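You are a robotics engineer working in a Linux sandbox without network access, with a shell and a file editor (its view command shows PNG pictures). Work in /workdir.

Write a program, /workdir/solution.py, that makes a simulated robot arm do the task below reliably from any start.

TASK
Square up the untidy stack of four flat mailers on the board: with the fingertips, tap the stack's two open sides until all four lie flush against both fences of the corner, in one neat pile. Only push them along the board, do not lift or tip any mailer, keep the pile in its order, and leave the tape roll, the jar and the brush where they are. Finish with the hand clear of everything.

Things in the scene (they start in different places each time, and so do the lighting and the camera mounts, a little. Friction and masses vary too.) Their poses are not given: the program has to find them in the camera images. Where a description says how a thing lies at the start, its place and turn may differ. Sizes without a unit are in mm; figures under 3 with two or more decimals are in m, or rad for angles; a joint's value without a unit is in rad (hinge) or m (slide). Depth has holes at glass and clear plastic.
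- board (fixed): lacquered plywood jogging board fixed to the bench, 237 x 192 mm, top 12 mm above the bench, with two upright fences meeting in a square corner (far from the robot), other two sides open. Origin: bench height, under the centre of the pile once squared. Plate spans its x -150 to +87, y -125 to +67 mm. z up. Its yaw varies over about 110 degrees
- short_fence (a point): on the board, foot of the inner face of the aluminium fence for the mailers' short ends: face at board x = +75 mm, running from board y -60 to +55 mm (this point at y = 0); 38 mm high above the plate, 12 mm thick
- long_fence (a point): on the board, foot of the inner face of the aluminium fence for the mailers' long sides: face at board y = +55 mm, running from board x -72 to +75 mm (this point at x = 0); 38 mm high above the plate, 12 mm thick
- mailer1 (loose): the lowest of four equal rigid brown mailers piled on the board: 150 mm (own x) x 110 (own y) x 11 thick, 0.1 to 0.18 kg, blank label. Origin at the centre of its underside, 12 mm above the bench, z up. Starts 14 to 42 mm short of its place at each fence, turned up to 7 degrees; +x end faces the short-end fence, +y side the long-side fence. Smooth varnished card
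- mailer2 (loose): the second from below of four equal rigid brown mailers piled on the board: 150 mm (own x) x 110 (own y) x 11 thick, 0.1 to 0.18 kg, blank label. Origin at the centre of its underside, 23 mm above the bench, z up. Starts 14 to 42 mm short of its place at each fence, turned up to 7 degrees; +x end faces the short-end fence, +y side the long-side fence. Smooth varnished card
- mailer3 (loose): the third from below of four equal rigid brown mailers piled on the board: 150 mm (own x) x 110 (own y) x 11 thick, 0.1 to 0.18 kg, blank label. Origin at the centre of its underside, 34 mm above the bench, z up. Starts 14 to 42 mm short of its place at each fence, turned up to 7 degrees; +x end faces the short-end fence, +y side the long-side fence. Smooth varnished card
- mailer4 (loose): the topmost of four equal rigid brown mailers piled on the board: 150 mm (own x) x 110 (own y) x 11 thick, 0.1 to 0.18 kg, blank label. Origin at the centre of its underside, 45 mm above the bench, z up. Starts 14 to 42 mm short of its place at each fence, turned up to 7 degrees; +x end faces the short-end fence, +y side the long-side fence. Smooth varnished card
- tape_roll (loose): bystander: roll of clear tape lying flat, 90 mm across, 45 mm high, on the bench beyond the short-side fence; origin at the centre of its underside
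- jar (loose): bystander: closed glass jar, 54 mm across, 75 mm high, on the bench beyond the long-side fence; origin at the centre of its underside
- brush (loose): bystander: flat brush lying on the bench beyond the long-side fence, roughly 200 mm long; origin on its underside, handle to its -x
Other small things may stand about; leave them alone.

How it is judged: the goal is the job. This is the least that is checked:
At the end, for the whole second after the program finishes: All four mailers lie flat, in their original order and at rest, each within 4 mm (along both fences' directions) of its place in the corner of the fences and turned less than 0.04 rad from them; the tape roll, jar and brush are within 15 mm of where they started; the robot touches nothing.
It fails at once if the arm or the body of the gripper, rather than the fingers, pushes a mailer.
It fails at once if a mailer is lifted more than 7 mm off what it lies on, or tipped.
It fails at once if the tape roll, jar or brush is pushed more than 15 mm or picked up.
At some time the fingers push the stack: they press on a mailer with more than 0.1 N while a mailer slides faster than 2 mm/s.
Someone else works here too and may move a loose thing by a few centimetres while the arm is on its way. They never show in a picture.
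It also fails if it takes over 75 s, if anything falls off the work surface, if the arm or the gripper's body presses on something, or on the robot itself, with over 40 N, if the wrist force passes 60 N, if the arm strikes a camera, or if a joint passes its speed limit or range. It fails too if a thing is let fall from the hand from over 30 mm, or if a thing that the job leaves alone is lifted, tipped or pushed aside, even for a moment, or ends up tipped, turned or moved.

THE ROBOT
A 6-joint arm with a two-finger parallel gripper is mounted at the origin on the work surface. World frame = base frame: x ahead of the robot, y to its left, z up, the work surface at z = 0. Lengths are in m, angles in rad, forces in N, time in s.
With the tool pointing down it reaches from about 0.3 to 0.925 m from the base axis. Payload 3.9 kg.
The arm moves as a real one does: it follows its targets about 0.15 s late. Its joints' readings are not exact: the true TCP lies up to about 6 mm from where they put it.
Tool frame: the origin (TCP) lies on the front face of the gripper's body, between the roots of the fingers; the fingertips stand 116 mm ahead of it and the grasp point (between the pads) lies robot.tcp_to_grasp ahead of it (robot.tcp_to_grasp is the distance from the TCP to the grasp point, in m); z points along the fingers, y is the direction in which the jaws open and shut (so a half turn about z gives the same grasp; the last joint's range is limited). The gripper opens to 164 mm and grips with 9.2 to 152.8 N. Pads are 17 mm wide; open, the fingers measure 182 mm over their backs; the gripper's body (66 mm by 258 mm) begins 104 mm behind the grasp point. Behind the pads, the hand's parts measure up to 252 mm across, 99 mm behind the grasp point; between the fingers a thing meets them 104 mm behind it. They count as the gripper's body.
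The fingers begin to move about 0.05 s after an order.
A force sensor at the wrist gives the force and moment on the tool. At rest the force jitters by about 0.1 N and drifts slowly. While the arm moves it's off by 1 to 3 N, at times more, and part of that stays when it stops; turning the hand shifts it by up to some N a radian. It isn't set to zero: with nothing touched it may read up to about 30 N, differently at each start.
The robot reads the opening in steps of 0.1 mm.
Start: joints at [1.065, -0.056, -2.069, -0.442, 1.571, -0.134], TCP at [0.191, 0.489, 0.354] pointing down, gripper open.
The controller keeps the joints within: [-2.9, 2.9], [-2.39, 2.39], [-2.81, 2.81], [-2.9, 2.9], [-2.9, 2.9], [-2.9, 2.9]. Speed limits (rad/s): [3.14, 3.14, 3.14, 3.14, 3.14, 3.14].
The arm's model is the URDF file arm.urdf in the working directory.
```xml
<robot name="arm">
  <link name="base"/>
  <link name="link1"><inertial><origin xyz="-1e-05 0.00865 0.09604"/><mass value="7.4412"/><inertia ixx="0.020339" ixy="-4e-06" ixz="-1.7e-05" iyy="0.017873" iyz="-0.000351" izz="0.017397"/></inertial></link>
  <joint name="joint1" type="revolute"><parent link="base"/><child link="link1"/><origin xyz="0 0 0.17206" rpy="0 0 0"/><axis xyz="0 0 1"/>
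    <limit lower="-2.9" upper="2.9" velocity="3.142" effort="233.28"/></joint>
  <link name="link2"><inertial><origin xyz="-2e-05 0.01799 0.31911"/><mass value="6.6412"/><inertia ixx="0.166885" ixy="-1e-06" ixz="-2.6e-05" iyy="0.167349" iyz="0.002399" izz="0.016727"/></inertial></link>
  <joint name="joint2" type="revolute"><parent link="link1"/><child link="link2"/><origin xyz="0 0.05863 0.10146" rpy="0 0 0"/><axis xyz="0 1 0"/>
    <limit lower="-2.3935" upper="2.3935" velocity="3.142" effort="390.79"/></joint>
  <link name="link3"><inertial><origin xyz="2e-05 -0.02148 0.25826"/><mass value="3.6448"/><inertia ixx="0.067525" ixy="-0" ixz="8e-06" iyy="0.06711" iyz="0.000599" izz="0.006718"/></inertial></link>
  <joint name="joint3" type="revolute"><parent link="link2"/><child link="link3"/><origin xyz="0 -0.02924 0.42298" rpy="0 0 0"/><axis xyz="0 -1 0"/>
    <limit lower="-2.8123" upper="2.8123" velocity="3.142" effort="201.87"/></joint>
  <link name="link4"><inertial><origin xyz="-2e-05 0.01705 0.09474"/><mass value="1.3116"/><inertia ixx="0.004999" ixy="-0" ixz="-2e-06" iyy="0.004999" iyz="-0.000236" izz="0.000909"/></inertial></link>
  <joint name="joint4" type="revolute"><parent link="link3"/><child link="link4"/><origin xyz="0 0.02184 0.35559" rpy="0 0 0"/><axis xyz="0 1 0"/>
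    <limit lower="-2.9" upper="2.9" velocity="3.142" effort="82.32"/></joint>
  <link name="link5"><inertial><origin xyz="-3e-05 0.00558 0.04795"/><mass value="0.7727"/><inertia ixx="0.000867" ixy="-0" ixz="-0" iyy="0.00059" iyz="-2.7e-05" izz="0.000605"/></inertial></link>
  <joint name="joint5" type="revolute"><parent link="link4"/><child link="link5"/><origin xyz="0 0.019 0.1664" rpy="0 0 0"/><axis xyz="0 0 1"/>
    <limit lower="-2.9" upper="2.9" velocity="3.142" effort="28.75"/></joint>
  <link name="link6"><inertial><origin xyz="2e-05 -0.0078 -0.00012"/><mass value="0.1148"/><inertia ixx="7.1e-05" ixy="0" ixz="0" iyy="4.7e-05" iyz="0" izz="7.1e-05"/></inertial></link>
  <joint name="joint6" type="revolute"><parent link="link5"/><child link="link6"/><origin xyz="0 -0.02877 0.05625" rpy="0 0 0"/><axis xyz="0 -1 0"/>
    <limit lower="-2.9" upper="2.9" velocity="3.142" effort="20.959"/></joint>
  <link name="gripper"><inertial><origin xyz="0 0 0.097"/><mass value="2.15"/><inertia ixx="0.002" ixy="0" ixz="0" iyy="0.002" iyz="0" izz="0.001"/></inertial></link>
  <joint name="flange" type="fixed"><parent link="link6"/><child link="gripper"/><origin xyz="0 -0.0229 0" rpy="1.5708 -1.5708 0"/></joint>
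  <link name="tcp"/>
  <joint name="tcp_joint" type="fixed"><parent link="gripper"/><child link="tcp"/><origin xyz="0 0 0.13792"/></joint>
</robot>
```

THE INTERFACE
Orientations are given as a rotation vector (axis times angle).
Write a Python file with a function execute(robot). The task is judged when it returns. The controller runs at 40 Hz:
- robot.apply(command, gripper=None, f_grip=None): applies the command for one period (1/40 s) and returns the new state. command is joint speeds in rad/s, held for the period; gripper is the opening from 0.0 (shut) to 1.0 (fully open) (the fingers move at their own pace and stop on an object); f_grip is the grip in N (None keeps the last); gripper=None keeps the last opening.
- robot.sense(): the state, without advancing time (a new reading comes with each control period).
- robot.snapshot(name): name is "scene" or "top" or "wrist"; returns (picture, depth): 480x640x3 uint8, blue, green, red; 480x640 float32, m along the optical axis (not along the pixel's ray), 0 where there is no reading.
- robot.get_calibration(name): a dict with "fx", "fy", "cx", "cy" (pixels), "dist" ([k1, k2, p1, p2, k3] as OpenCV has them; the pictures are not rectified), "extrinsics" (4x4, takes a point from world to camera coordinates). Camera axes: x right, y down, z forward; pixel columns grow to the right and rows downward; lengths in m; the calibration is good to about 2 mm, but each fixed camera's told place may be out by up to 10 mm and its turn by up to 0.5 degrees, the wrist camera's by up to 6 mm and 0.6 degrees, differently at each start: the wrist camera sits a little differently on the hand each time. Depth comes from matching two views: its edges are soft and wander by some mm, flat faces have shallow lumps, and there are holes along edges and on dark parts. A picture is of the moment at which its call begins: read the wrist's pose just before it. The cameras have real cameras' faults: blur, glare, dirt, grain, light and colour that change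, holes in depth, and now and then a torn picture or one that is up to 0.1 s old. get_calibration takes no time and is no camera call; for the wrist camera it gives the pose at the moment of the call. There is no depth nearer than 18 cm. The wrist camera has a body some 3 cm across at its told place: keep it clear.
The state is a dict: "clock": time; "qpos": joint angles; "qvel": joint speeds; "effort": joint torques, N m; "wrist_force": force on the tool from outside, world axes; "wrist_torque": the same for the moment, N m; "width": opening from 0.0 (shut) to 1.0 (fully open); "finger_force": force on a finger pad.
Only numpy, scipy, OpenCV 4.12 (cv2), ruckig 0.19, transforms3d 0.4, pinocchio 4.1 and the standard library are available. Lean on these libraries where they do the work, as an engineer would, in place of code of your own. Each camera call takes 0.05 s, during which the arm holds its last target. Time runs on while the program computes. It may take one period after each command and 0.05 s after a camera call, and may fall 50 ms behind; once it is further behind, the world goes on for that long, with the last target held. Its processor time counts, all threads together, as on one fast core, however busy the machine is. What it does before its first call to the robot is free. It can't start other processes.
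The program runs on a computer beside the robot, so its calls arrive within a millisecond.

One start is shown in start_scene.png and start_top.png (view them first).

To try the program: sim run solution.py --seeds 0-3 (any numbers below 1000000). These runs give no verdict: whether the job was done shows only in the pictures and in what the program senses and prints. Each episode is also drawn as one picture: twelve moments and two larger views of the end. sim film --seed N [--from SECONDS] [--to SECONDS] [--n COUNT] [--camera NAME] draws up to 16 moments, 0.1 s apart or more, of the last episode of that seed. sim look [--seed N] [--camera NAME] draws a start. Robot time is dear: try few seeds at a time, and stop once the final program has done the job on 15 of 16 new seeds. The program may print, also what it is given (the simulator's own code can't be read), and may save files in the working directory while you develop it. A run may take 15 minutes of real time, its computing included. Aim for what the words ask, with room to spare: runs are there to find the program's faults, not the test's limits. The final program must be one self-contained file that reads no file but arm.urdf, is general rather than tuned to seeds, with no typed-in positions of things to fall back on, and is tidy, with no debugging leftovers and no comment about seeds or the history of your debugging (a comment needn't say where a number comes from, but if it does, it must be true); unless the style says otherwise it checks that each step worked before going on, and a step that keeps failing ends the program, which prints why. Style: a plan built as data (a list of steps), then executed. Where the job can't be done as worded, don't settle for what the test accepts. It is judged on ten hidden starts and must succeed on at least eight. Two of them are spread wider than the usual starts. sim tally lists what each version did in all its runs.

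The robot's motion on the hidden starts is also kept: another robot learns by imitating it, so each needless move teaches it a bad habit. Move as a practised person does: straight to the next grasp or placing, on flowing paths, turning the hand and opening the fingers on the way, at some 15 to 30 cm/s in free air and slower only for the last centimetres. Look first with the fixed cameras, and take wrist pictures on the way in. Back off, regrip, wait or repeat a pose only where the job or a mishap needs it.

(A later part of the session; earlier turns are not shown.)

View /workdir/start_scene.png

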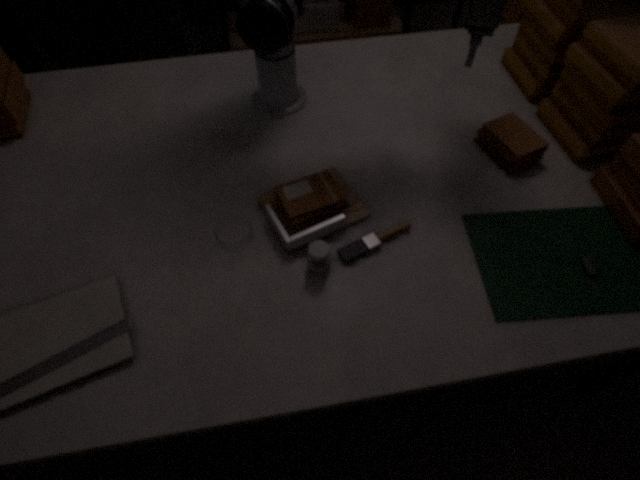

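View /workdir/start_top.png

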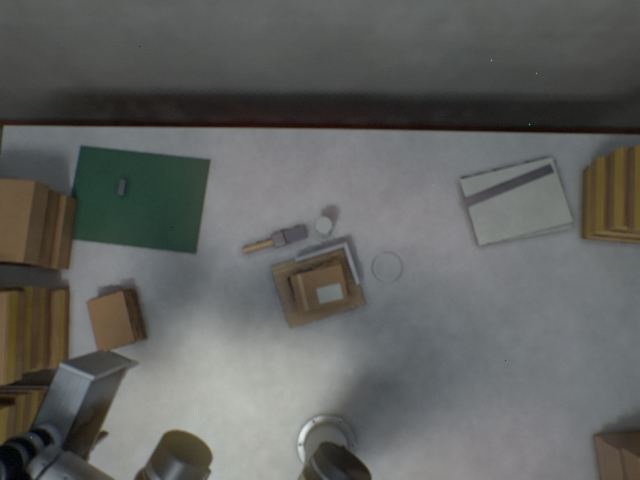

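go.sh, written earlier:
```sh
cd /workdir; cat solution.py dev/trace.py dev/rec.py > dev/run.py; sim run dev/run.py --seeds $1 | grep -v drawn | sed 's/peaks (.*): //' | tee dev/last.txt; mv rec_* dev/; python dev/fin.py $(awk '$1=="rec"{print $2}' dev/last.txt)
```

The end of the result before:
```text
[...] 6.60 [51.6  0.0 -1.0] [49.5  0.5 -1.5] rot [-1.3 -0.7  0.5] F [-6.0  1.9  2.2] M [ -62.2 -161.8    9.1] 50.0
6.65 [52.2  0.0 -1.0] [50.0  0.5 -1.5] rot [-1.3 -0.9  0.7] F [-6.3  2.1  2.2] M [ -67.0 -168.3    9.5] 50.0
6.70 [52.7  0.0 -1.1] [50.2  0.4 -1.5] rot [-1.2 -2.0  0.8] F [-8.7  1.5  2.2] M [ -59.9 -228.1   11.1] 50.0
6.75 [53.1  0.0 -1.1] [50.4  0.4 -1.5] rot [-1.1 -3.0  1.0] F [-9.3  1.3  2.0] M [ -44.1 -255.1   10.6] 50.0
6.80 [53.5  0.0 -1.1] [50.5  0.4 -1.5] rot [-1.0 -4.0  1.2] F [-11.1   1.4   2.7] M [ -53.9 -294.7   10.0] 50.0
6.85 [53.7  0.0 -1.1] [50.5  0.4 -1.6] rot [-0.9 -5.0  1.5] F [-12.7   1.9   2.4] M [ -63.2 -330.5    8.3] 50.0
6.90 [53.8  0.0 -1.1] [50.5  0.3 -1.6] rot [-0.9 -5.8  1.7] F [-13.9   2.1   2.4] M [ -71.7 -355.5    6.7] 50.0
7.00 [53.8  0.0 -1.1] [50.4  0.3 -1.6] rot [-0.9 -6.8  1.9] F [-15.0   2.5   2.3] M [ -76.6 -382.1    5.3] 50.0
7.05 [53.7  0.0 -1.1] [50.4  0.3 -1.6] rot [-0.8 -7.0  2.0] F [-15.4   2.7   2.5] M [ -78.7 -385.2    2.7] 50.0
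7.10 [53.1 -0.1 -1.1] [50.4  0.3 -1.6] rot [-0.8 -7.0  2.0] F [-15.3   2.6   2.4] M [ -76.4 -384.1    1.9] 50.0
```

```bash
cd /workdir; cat > dev/k.py <<'E'
from f import *
log,pics=pickle.load(open(f'dev/rec_{sys.argv[1]}.pkl','rb')); a,b,n=float(sys.argv[2]),float(sys.argv[3]),int(sys.argv[4])
q=pics[0][2]['qpos']+np.cumsum([s['cmd'] for s in log],0)/40; s0=None
for i,s in enumerate(log):
    if a<=s['clock']<=b:
        s0=s0 or s; R=fk(s['qpos']).rotation
        if i%n==0: print('%.2f'%s['clock'],'err',(q[i-5]-s['qpos'])*1e3,'tau',s['effort']-s0['effort'],'F',R.T@(s['wrist_force']-s0['wrist_force']))
E
python dev/k.py 181600 5.0 6.8 3|tail -12; echo; python dev/k.py 915483 8.55 10.8 3|tail -15;echo; python dev/f.py 181600 14 15.9 2 | tail -24
```

```text
5.88 err [0.1 1.0 1.4 1.4 0.0 0.2] tau [-0.4 -3.1  1.3  1.0  0.0  0.1] F [-1.2  0.1 -0.1]
5.95 err [ 0.0  0.8  1.1  1.2 -0.0  0.2] tau [-0.4 -3.6  1.5  0.9  0.0  0.1] F [-0.6 -0.3  0.8]
6.03 err [ 0.0  0.7  0.8  1.1 -0.0  0.1] tau [-0.4 -3.8  1.6  0.9  0.0  0.1] F [-1.1 -0.6  0.8]
6.10 err [0.0 0.6 0.5 0.9 0.0 0.1] tau [-0.4 -3.9  1.7  0.9  0.0  0.1] F [-1.3 -0.8  0.8]
6.17 err [0.0 0.6 0.3 0.8 0.0 0.1] tau [-0.3 -4.0  2.0  0.9  0.0  0.1] F [-1.6 -0.0  0.9]
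6.25 err [0.1 0.5 0.1 0.5 0.1 0.0] tau [ 0.0 -4.0  3.1  0.5  0.0  0.0] F [-4.6  0.7 -0.6]
6.33 err [ 0.1  0.8  0.7 -0.0  0.4 -0.0] tau [-0.1 -1.2  5.4 -0.0  0.2  0.1] F [-14.0   0.9 -10.4]
6.40 err [ 0.1  1.4  1.7 -0.4  0.8  0.2] tau [-0.4  0.8  7.3 -0.6  0.3  0.1] F [-20.7   0.4 -16.6]
6.47 err [ 0.1  1.2  1.8 -0.7  0.9  0.2] tau [-0.2 -3.9  6.9 -0.6  0.3  0.1] F [-17.1   0.4 -12.1]
6.55 err [ 0.0  0.1  1.4 -0.6  1.0  0.2] tau [-0.3 -9.0  6.9 -0.3  0.4  0.1] F [-18.9   0.8 -15.5]
6.62 err [ 0.0 -0.5  1.2 -0.6  1.0  0.2] tau [ -0.2 -10.5   6.6  -0.4   0.4   0.2] F [-16.1   0.8 -11.3]
6.75 err [ 0.0 -0.9  0.7 -1.3  0.9  0.2] tau [ -0.3 -13.6   5.8  -0.6   0.4   0.1] F [-9.3 -0.1 -2.9]

9.75 err [-0.1  0.5 -0.1  0.6 -0.1 -0.1] tau [ 0.6 -4.3  4.1 -1.2 -0.4  0.4] F [-4.2  1.4 -1.5]
9.82 err [-0.1  0.6  0.3  0.3  0.1 -0.1] tau [ 0.5 -3.1  5.0 -1.3 -0.3  0.4] F [-6.9  1.9 -4.5]
9.90 err [-0.1  0.7  0.4  0.2  0.2 -0.1] tau [ 0.6 -4.1  4.6 -1.3 -0.3  0.4] F [-5.4  1.9 -1.8]
9.97 err [-0.1  0.6  0.6  0.0  0.2 -0.0] tau [ 0.5 -2.8  6.2 -1.7 -0.3  0.4] F [-10.1   1.9  -6.4]
10.05 err [-0.1  0.7  0.7  0.1  0.2 -0.0] tau [ 0.5 -4.5  4.9 -1.4 -0.3  0.4] F [-4.3  1.7 -1.2]
10.12 err [-0.1  0.4  0.4  0.0  0.2 -0.0] tau [ 0.5 -5.5  5.2 -1.7 -0.3  0.4] F [-4.1  1.7  0.5]
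10.20 err [-0.1  0.1  0.1  0.0  0.2 -0.1] tau [ 0.4 -6.1  5.2 -1.8 -0.3  0.4] F [-3.0  1.8  2.1]
10.28 err [-0.1  0.2  0.1  0.2  0.2 -0.1] tau [ 0.3 -6.3  5.1 -1.8 -0.3  0.4] F [-2.8  2.2  2.9]
10.35 err [-0.1  0.2  0.1  0.2  0.2 -0.1] tau [ 0.2 -6.6  5.6 -2.0 -0.2  0.4] F [-3.6  2.0  2.8]
10.43 err [-0.1  0.3  0.1  0.2  0.3 -0.1] tau [ 0.1 -6.6  6.9 -2.5 -0.1  0.4] F [-7.5  2.8  1.6]
10.50 err [-0.1  0.8  1.2 -0.4  0.4 -0.4] tau [ 0.1 -0.8 11.1 -3.0 -0.1  0.2] F [-24.1   2.1 -18.4]
10.57 err [-0.1  1.7  2.8 -0.6  0.4 -0.6] tau [ 0.1 -3.1 12.8 -3.1 -0.1  0.2] F [-32.9   1.9 -28.8]
10.65 err [-0.1  1.1  2.7 -0.6  0.4 -0.5] tau [ 0.1 -9.5 11.5 -2.9 -0.1  0.2] F [-25.9   1.5 -20.7]
10.72 err [-0.1 -1.1  1.4 -0.3  0.4 -0.5] tau [  0.1 -14.9   9.1  -3.2  -0.1   0.2] F [-12.9   2.0  -3.6]
10.80 err [-0.1 -1.6  0.6 -0.5  0.4 -0.5] tau [  0.1 -18.1   5.0  -3.5  -0.1   0.2] F [-9.0  1.6  3.0]

14.75 [11.0 -0.0 -0.8] [ 9.9  0.0 -0.6] rot [-0.0  0.1 -0.2] F [-3.0  0.3 -0.8] M [ 10.1 -94.8 -13.1] 50.0
14.80 [11.6 -0.0 -0.8] [10.3  0.0 -0.7] rot [ 0.0  0.0 -0.3] F [-3.0  0.2  0.3] M [  5.7 -88.8 -11.3] 50.0
14.85 [12.2 -0.0 -0.8] [10.7 -0.0 -0.7] rot [ 0.0 -0.1 -0.3] F [-3.4 -0.4  0.5] M [  21.9 -102.9  -11.9] 50.0
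14.90 [12.8 -0.0 -0.8] [11.1 -0.1 -0.7] rot [ 0.1 -0.3 -0.4] F [-4.3 -0.7  0.6] M [  34.5 -118.1  -16.1] 50.0
14.95 [13.4 -0.0 -0.8] [11.7 -0.2 -0.7] rot [ 0.3 -0.2 -0.3] F [-3.7 -1.1  1.7] M [  38.9 -110.7  -14.7] 50.0
15.00 [14.0 -0.0 -0.8] [12.3 -0.2 -0.8] rot [ 0.3 -0.2 -0.3] F [-6.2 -0.3  0.5] M [  21.0 -182.2  -12.0] 50.0
15.05 [14.4 -0.0 -0.9] [12.5 -0.2 -0.6] rot [ 0.3 -0.9 -0.2] F [-17.2  -0.2 -12.1] M [  23.1 -460.5  -12.6] 50.0
15.10 [14.4 -0.0 -1.1] [12.7 -0.1 -0.6] rot [ 0.1 -1.5 -0.3] F [-22.2  -0.9 -17.0] M [  29.9 -594.1  -15.0] 50.0
15.15 [14.4 -0.0 -1.4] [12.8 -0.1 -0.5] rot [-0.0 -2.0 -0.3] F [-24.0  -0.6 -17.4] M [  28.6 -629.8  -16.4] 50.0
15.20 [14.3 -0.0 -1.7] [12.8 -0.1 -0.5] rot [-0.1 -2.4 -0.3] F [-24.2  -0.4 -18.7] M [  27.9 -640.6  -16.1] 50.1
15.25 [14.3 -0.0 -2.1] [12.9 -0.1 -0.5] rot [-0.0 -2.7 -0.3] F [-15.4  -0.7 -10.0] M [  30.4 -389.3  -15.4] 50.1
15.30 [14.4 -0.0 -2.2] [13.2 -0.1 -0.6] rot [ 0.0 -2.6 -0.2] F [-6.5 -0.6  0.6] M [  33.3 -188.3  -10.1] 50.0
15.35 [14.9 -0.0 -2.2] [13.4 -0.1 -0.8] rot [ 0.0 -2.5  0.0] F [-5.4  0.2  2.0] M [  13.7 -165.1   -6.1] 50.0
15.40 [15.5 -0.0 -2.2] [13.5 -0.1 -0.8] rot [ 0.1 -2.9  0.0] F [-6.7 -0.0  2.0] M [  13.1 -193.9   -5.8] 50.0
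15.45 [16.1 -0.0 -2.2] [13.6 -0.0 -0.8] rot [ 0.1 -3.3  0.0] F [-6.9 -0.1  2.5] M [   8.3 -199.5   -5.7] 50.0
15.50 [16.6 -0.0 -2.2] [14.2 -0.0 -1.1] rot [ 0.1 -2.9  0.1] F [-5.5  0.0  2.4] M [  14.5 -171.6   -5.7] 50.0
15.55 [17.2 -0.0 -2.2] [14.8  0.0 -1.4] rot [-0.0 -2.3  0.1] F [-7.4  0.1  2.5] M [  16.9 -216.2   -5.6] 50.0
15.60 [17.6 -0.0 -2.2] [15.0 -0.0 -1.3] rot [ 0.0 -3.0  0.1] F [-9.8  1.0  2.3] M [  -6.8 -284.8  -11.1] 50.0
15.65 [17.9 -0.0 -2.2] [15.1 -0.0 -1.0] rot [ 0.1 -4.0  0.0] F [-11.4   1.3   2.7] M [ -15.6 -333.1  -14.4] 50.0
15.70 [18.1 -0.0 -2.3] [15.1 -0.0 -0.7] rot [ 0.0 -5.0 -0.1] F [-15.1   0.8  -0.5] M [ -10.2 -412.7  -17.9] 50.0
15.75 [18.1 -0.0 -2.3] [15.2  0.0 -0.7] rot [-0.1 -5.4 -0.2] F [-23.2   0.6  -9.7] M [  12.4 -628.6  -26.8] 50.0
15.80 [18.1 -0.0 -2.5] [15.2  0.0 -0.7] rot [-0.2 -5.7 -0.3] F [-26.4   0.4 -12.9] M [  17.1 -702.7  -30.5] 50.0
15.85 [18.0 -0.0 -2.5] [15.2  0.0 -0.7] rot [-0.3 -6.0 -0.4] F [-27.8   0.4 -15.0] M [  21.1 -734.4  -33.8] 50.0
15.90 [17.9 -0.0 -2.5] [15.2  0.0 -0.7] rot [-0.3 -6.0 -0.4] F [-28.1   0.6 -15.9] M [  21.2 -746.0  -31.8] 50.0
```

```bash
cd /workdir; cat > dev/ed.py <<'E'
s=open('solution.py').read()
def rep(a,b):
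    global s
    assert s.count(a)==1,a
    s=s.replace(a,b)
def between(a,b,new):
    global s
    s=s[:s.index(a)]+new+s[s.index(b):]
def save(): open('solution.py','w').write(s)
E
PYTHONPATH=dev python - <<'E'
from ed import *
rep("TRAVEL_SPEED, NEAR_SPEED, PUSH_SPEED, CREEP_SPEED = 0.28, 0.17, 0.05, 0.012","TRAVEL_SPEED, NEAR_SPEED, CLOSING_SPEED = 0.28, 0.17, 0.05\nPUSH_SPEED, OUTWARD_PUSH_SPEED, SEATING_SPEED = 0.028, 0.016, 0.007")
rep("CLIMB_SLOPE, MAX_CLIMB = 0.02, 0.0025","CLIMB_SLOPE = 0.02          # keeps the fingers from bearing down on the pile")
rep("CLAMPING_FORCE = 2.0\n","WRIST_JOINT, WRIST_STIFFNESS = 3, 800.0     # index of the wrist's pitch joint, N m / rad\n")
rep('''    def command(self, pose):
        """Spend one period moving the target to a nearby hand pose."""''','''    def command(self, pose, thrust=None):
        """Spend one period moving the target to a nearby hand pose.

        thrust is a world force that the fingertips exert. The wrist is turned ahead by as
        much as it gives under that force; otherwise it folds back and down, and the
        fingers wedge the pile against the board like a pawl.
        """''')
rep("        speeds = (q - self.q_target) / DT\n",'''        if thrust is not None:
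            motion = pin.computeFrameJacobian(self.model, self.data, q, self.frame,
                                              pin.LOCAL_WORLD_ALIGNED)[:, WRIST_JOINT]
            torque = motion @ np.append(thrust, np.cross([0, 0, -FINGER_LENGTH], thrust))
            q[WRIST_JOINT] += torque / WRIST_STIFFNESS
        speeds = (q - self.q_target) / DT
''')
between("def push_speed","# ------------------------------------------------------------------- steps","")
rep("        speed = push_speed(self.overhang(side) + SIDE_CLEARANCE / 2)\n","")
rep("(side.pose(along + SIDE_CLEARANCE / 2, across, z), speed)","(side.pose(along + SIDE_CLEARANCE / 2, across, z), CLOSING_SPEED)")
between("    def push(self","        shortfall = stop",'''    def push(self, side):
        """Push a side until the fence stops all four mailers."""
        arm, axis = self.arm, side.axis
        pose = self.to_local(arm.target)
        direction = np.append(rot(self.board[2])[:, axis], 0)
        touch, stop = self.edges[axis] - FINGER_HALF_WIDTH, side.home - FINGER_HALF_WIDTH
        # The arm is stiffest away from its base, so it pushes that way more slowly.
        outward = abs(direction[:2] @ arm.target[:2]) / np.linalg.norm(arm.target[:2])
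        cruise = np.interp(outward, [0.4, 0.9], [PUSH_SPEED, OUTWARD_PUSH_SPEED])
        deadline = arm.state["clock"] + 10.0
        unloaded, thrust, pressed = [], 0.0, 0
        while pressed < 10 or (arm.poses[-1] - arm.poses[-7])[:3] @ direction > 0.0002:
            if pose[axis] > stop + STOP_TOLERANCE or arm.state["clock"] > deadline:
                raise StepFailed(f"the {side.name} did not come to a firm stop")
            if len(unloaded) < 7:
                unloaded.append(arm.forces[-1])
            resistance = (np.median(unloaded, axis=0) - arm.forces[-1]) @ direction
            pressed = pressed + 1 if resistance > SEATED_FORCE else 0
            thrust = np.clip(resistance, 0.85 * thrust, MAX_PUSH_FORCE)
            speed = min(np.clip(8.0 * (touch - pose[axis]), cruise, CLOSING_SPEED),
                        max(4.0 * (stop - pose[axis]), SEATING_SPEED))
            advance = speed * np.interp(resistance, [SLIDING_FORCE, MAX_PUSH_FORCE], [1, 0]) * DT
            pose[[axis, 2]] += advance, CLIMB_SLOPE * advance
            arm.command(self.to_world(pose), thrust * direction)
''')
save()
E
cat > dev/prof.py <<'E'
# force against travel for every push: blue = resistance, red = upward force on the hand, green = tip height (20 px = 1 mm)
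from f import *
import re
txt=open('dev/last.txt').read().split('seed ')[1:]; rows=[]
for e in txt:
    t=re.search(r'rec (\d+)',e)[1]; log,_=pickle.load(open(f'dev/rec_{t}.pkl','rb')); ev=re.findall(r'(\d+\.\d+) (come_down|push|round_corner)',e); I=np.full((260,1500,3),255,'u1'); k=0
    for (a,_),(b,n) in zip(ev,ev[1:]):
        if n!='push' or k>2: continue
        L=[s for s in log if float(a)<=s['clock']<=float(b)+.45]; T=[fk(s['qpos']) for s in L]; d=T[0].rotation[:,0]; P=np.array([x.act(np.array([0,0,.116])) for x in T]); F=np.array([s['wrist_force'] for s in L]); F-=np.median(F[:7],0)
        x=(P-P[0])@d; u=np.arange(len(L))*2.4+500*k+10
        for g in range(0,41,10): cv2.line(I,(500*k,220-5*g),(500*k+490,220-5*g),(220,220,220))
        for y,c in((-F@d*5,(255,0,0)),(F[:,2]*5,(0,0,255)),((P[:,2]-P[10,2])*2e4,(0,160,0)),((x.max()-x)*1e4,(0,0,0))): cv2.polylines(I,[np.c_[u,220-y].astype('i4')],0,c)
        cv2.putText(I,e.split(':')[0],(500*k+5,15),0,.5,(0,0,0)); k+=1
    rows.append(I)
cv2.imwrite('pics/b.png',np.vstack(rows))
E
echo 'python dev/prof.py' >> dev/go.sh; sed -i 's/\[20:240,170:370\]/[0:230,170:370]/' dev/fin.py; sh dev/go.sh 0-1
```

View /workdir/pics/b.png

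```text
seed 0: ran (16.39 s, 0.22 s of it while the program computed)
  {'wrist_N': 24.89, 'joint_speed': 0.56}
  printed:
    0.27 find_board board [  622.7  -107.2 -1726.8] plate 12.0
    0.32 align_wrist_camera [ 4.5 -1.8 -0.3]
    3.62 measure board [  611.2  -106.1 -1723.8] plate 8.7 over 29.8 44.0
    5.12 come_down 
    8.84 push at [-27.7 -65.2  17.7] cmd [-28.  -64.8  17.5]
    10.44 round_corner  over 29.8 0.0
    13.12 push at [-82.1   0.1  17.6] cmd [-78.8  -0.2  17.4]
    15.09 measure board [  612.8  -108.7 -1723.1] plate 8.4 over 1.3 0.6
    The pile is squared against both fences.
    rec 181600
seed 1: ran (16.23 s, 0.23 s of it while the program computed)
  {'wrist_N': 29.9, 'joint_speed': 0.57}
  printed:
    0.28 find_board board [592.3 132.2  84.8] plate 12.0
    0.33 align_wrist_camera [ 3.4  3.9 -0.8]
    3.43 measure board [593.6 113.6  72.9] plate 8.6 over 39.2 41.5
    4.93 come_down 
    7.81 push at [-27.7 -62.9  18.1] cmd [-28.  -59.6  17.6]
    9.43 round_corner  over 39.2 0.0
    12.96 push at [-82.   -0.2  17.8] cmd [-81.5  -0.2  17.5]
    14.93 measure board [593.8 114.3  77.3] plate 9.5 over -0.0 1.4
    The pile is squared against both fences.
    rec 915483
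2 run
```

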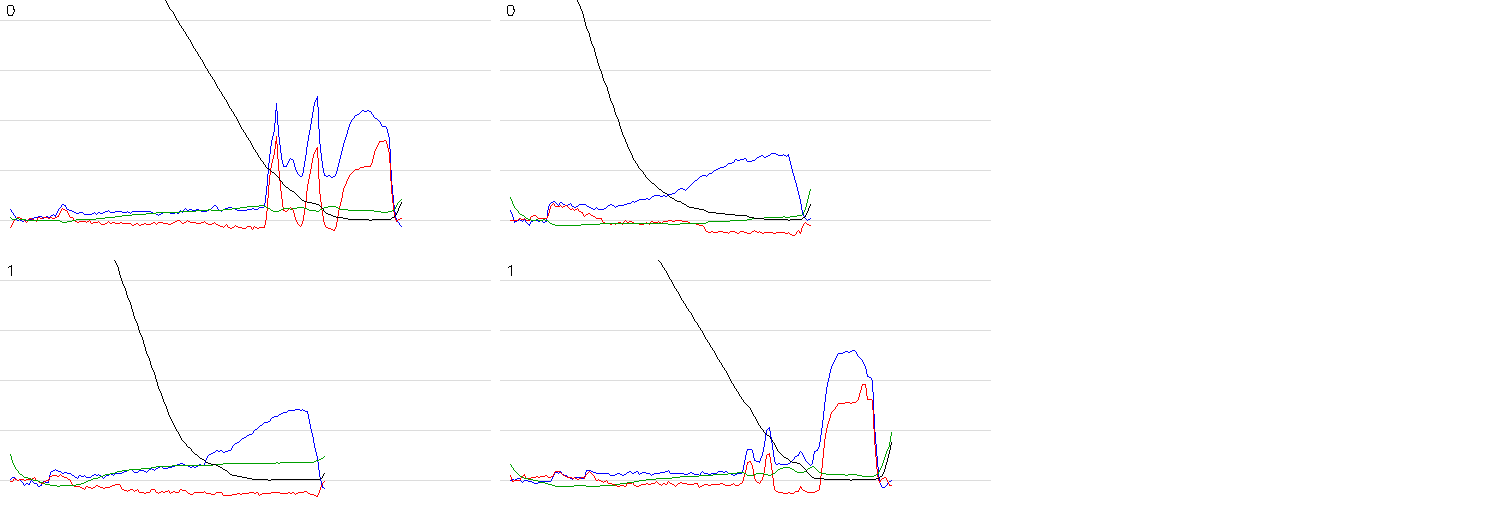

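```bash
cd /workdir; PYTHONPATH=dev python - <<'E'
from ed import *
rep("= 6.0, 11.0, 15.0","= 9.0, 15.0, 21.0")
rep("PUSH_SPEED, OUTWARD_PUSH_SPEED, SEATING_SPEED = 0.028, 0.016, 0.007","PUSH_SPEED, OUTWARD_PUSH_SPEED = 0.030, 0.015\nSEATING_SHARE = 0.45        # of the push speed, over the last millimetres")
rep("SEATING_SPEED))","SEATING_SHARE * cruise))")
import ed
ed.s=ed.s.replace("(back, 2 * PUSH_SPEED)","(back, 2 * CLOSING_SPEED)").replace("(start, PUSH_SPEED)","(start, CLOSING_SPEED)")
save()
E
sh dev/go.sh 4-9
```

View /workdir/pics/b.png

View /workdir/pics/a.png

```text
seed 4: ran (15.13 s, 0.21 s of it while the program computed)
  {'wrist_N': 37.0, 'joint_speed': 0.55}
  printed:
    0.26 find_board board [  655.5    -1.9 -1598.3] plate 12.0
    0.31 align_wrist_camera [-0.6  0.2 -6.4]
    3.38 measure board [  654.2    -4.  -1596.4] plate 8.0 over 30.2 36.5
    4.66 come_down 
    8.08 push at [-28.2 -62.2  17.8] cmd [-28.  -61.7  17.5]
    9.63 round_corner  over 36.0 0.0
    11.93 push at [-82.9  -0.1  18. ] cmd [-77.1  -0.2  17.5]
    13.83 measure board [  655.3    -4.3 -1597.7] plate 7.6 over 0.9 1.3
    The pile is squared against both fences.
    rec 328986
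seed 5: ran (14.48 s, 0.21 s of it while the program computed)
  {'wrist_N': 41.24, 'joint_speed': 0.58}
  printed:
    0.26 find_board board [  564.8     1.4 -1211.1] plate 12.0
    0.31 align_wrist_camera [-3.5 -1.  -4.2]
    3.31 measure board [ 5.6010e+02 -1.0000e-01 -1.2127e+03] plate 9.7 over 41.4 35.0
    4.58 come_down 
    7.33 push at [-27.5 -67.   17.4] cmd [-28.  -65.6  17.3]
    8.93 round_corner  over 41.4 0.0
    11.28 push at [-83.3   0.5  17.6] cmd [-79.2  -0.1  17.6]
    13.18 measure board [ 5.5870e+02 -1.1000e+00 -1.2143e+03] plate 9.4 over -0.7 1.8
    The pile is squared against both fences.
    rec 848798
seed 6: ran (15.74 s, 0.22 s of it while the program computed)
  {'wrist_N': 31.0, 'joint_speed': 0.59}
  printed:
    0.27 find_board board [  537.4    47.3 -1017.5] plate 12.0
    0.32 align_wrist_camera [ 1.3 -1.8  3.3]
    3.17 measure board [  533.    50. -1036.] plate 9.7 over 40.9 36.6
    4.42 come_down 
    8.52 push at [-25.8 -61.6  17.7] cmd [-28.  -59.7  17.6]
    10.09 round_corner  over 40.9 0.0
    12.54 push at [-81.2   0.9  17.9] cmd [-77.6  -0.2  17.6]
    14.44 measure board [  534.1    50.  -1034.9] plate 9.7 over 0.2 -0.0
    The pile is squared against both fences.
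    rec 264775
seed 7: ran (14.07 s, 0.2 s of it while the program computed)
  {'wrist_N': 31.57, 'joint_speed': 0.57}
  printed:
    0.25 find_board board [  477.5   188.4 -1307. ] plate 12.0
    0.30 align_wrist_camera [ 1.5  1.5 -1. ]
    2.45 measure board [  474.    188.2 -1319.1] plate 9.9 over 35.0 30.3
    3.70 come_down 
    7.08 push at [-28.2 -61.8  17.7] cmd [-28.  -61.2  17.4]
    8.62 round_corner  over 35.0 0.0
    10.88 push at [-82.7   0.3  18.5] cmd [-77.7  -0.2  17.5]
    12.78 measure board [  475.    188.4 -1318.2] plate 9.5 over -0.3 0.9
    The pile is squared against both fences.
    rec 574260
seed 8: ran (9.07 s, 0.23 s of it while the program computed)
  {'wrist_N': 27.54, 'joint_speed': 0.49}
  printed:
    0.28 find_board board [ 489.9  101.5 -231.2] plate 12.0
    0.33 align_wrist_camera [ 2.7  1.6 -1.4]
    3.20 measure board [ 485.8  104.3 -242.5] plate 9.9 over 35.5 38.0
    4.45 come_down 
    6.72 push at [-27.1 -63.3  17.9] cmd [-28.  -58.6  17.6]
    7.50 round_corner  over 36.7 0.0
    round_corner failed: the move is beyond the joints' limits
    go_to_view failed: the move is beyond the joints' limits
    go_to_view failed: the move is beyond the joints' limits
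    go_to_view failed: the move is beyond the joints' limits
    go_to_view failed: the move is beyond the joints' limits
    Giving up: go_to_view failed 4 times.
    rec 599738
seed 9: ran (16.14 s, 0.22 s of it while the program computed)
  {'wrist_N': 42.52, 'joint_speed': 0.57}
  printed:
    0.27 find_board board [ 593.6  -26.1 -255.2] plate 12.0
    0.32 align_wrist_camera [ 0.8 -2.3 -1. ]
    3.84 measure board [ 580.1  -30.4 -260.1] plate 8.9 over 44.6 36.4
    5.12 come_down 
    7.29 push at [-27.3 -64.5  18. ] cmd [-28.  -59.4  17.5]
    8.92 round_corner  over 48.2 0.0
    12.97 push at [-83.5   0.   18. ] cmd [-82.8  -0.1  17.6]
    14.84 measure board [ 581.5  -32.3 -259.5] plate 8.8 over 0.6 1.3
    The pile is squared against both fences.
    rec 616834
6 run
```

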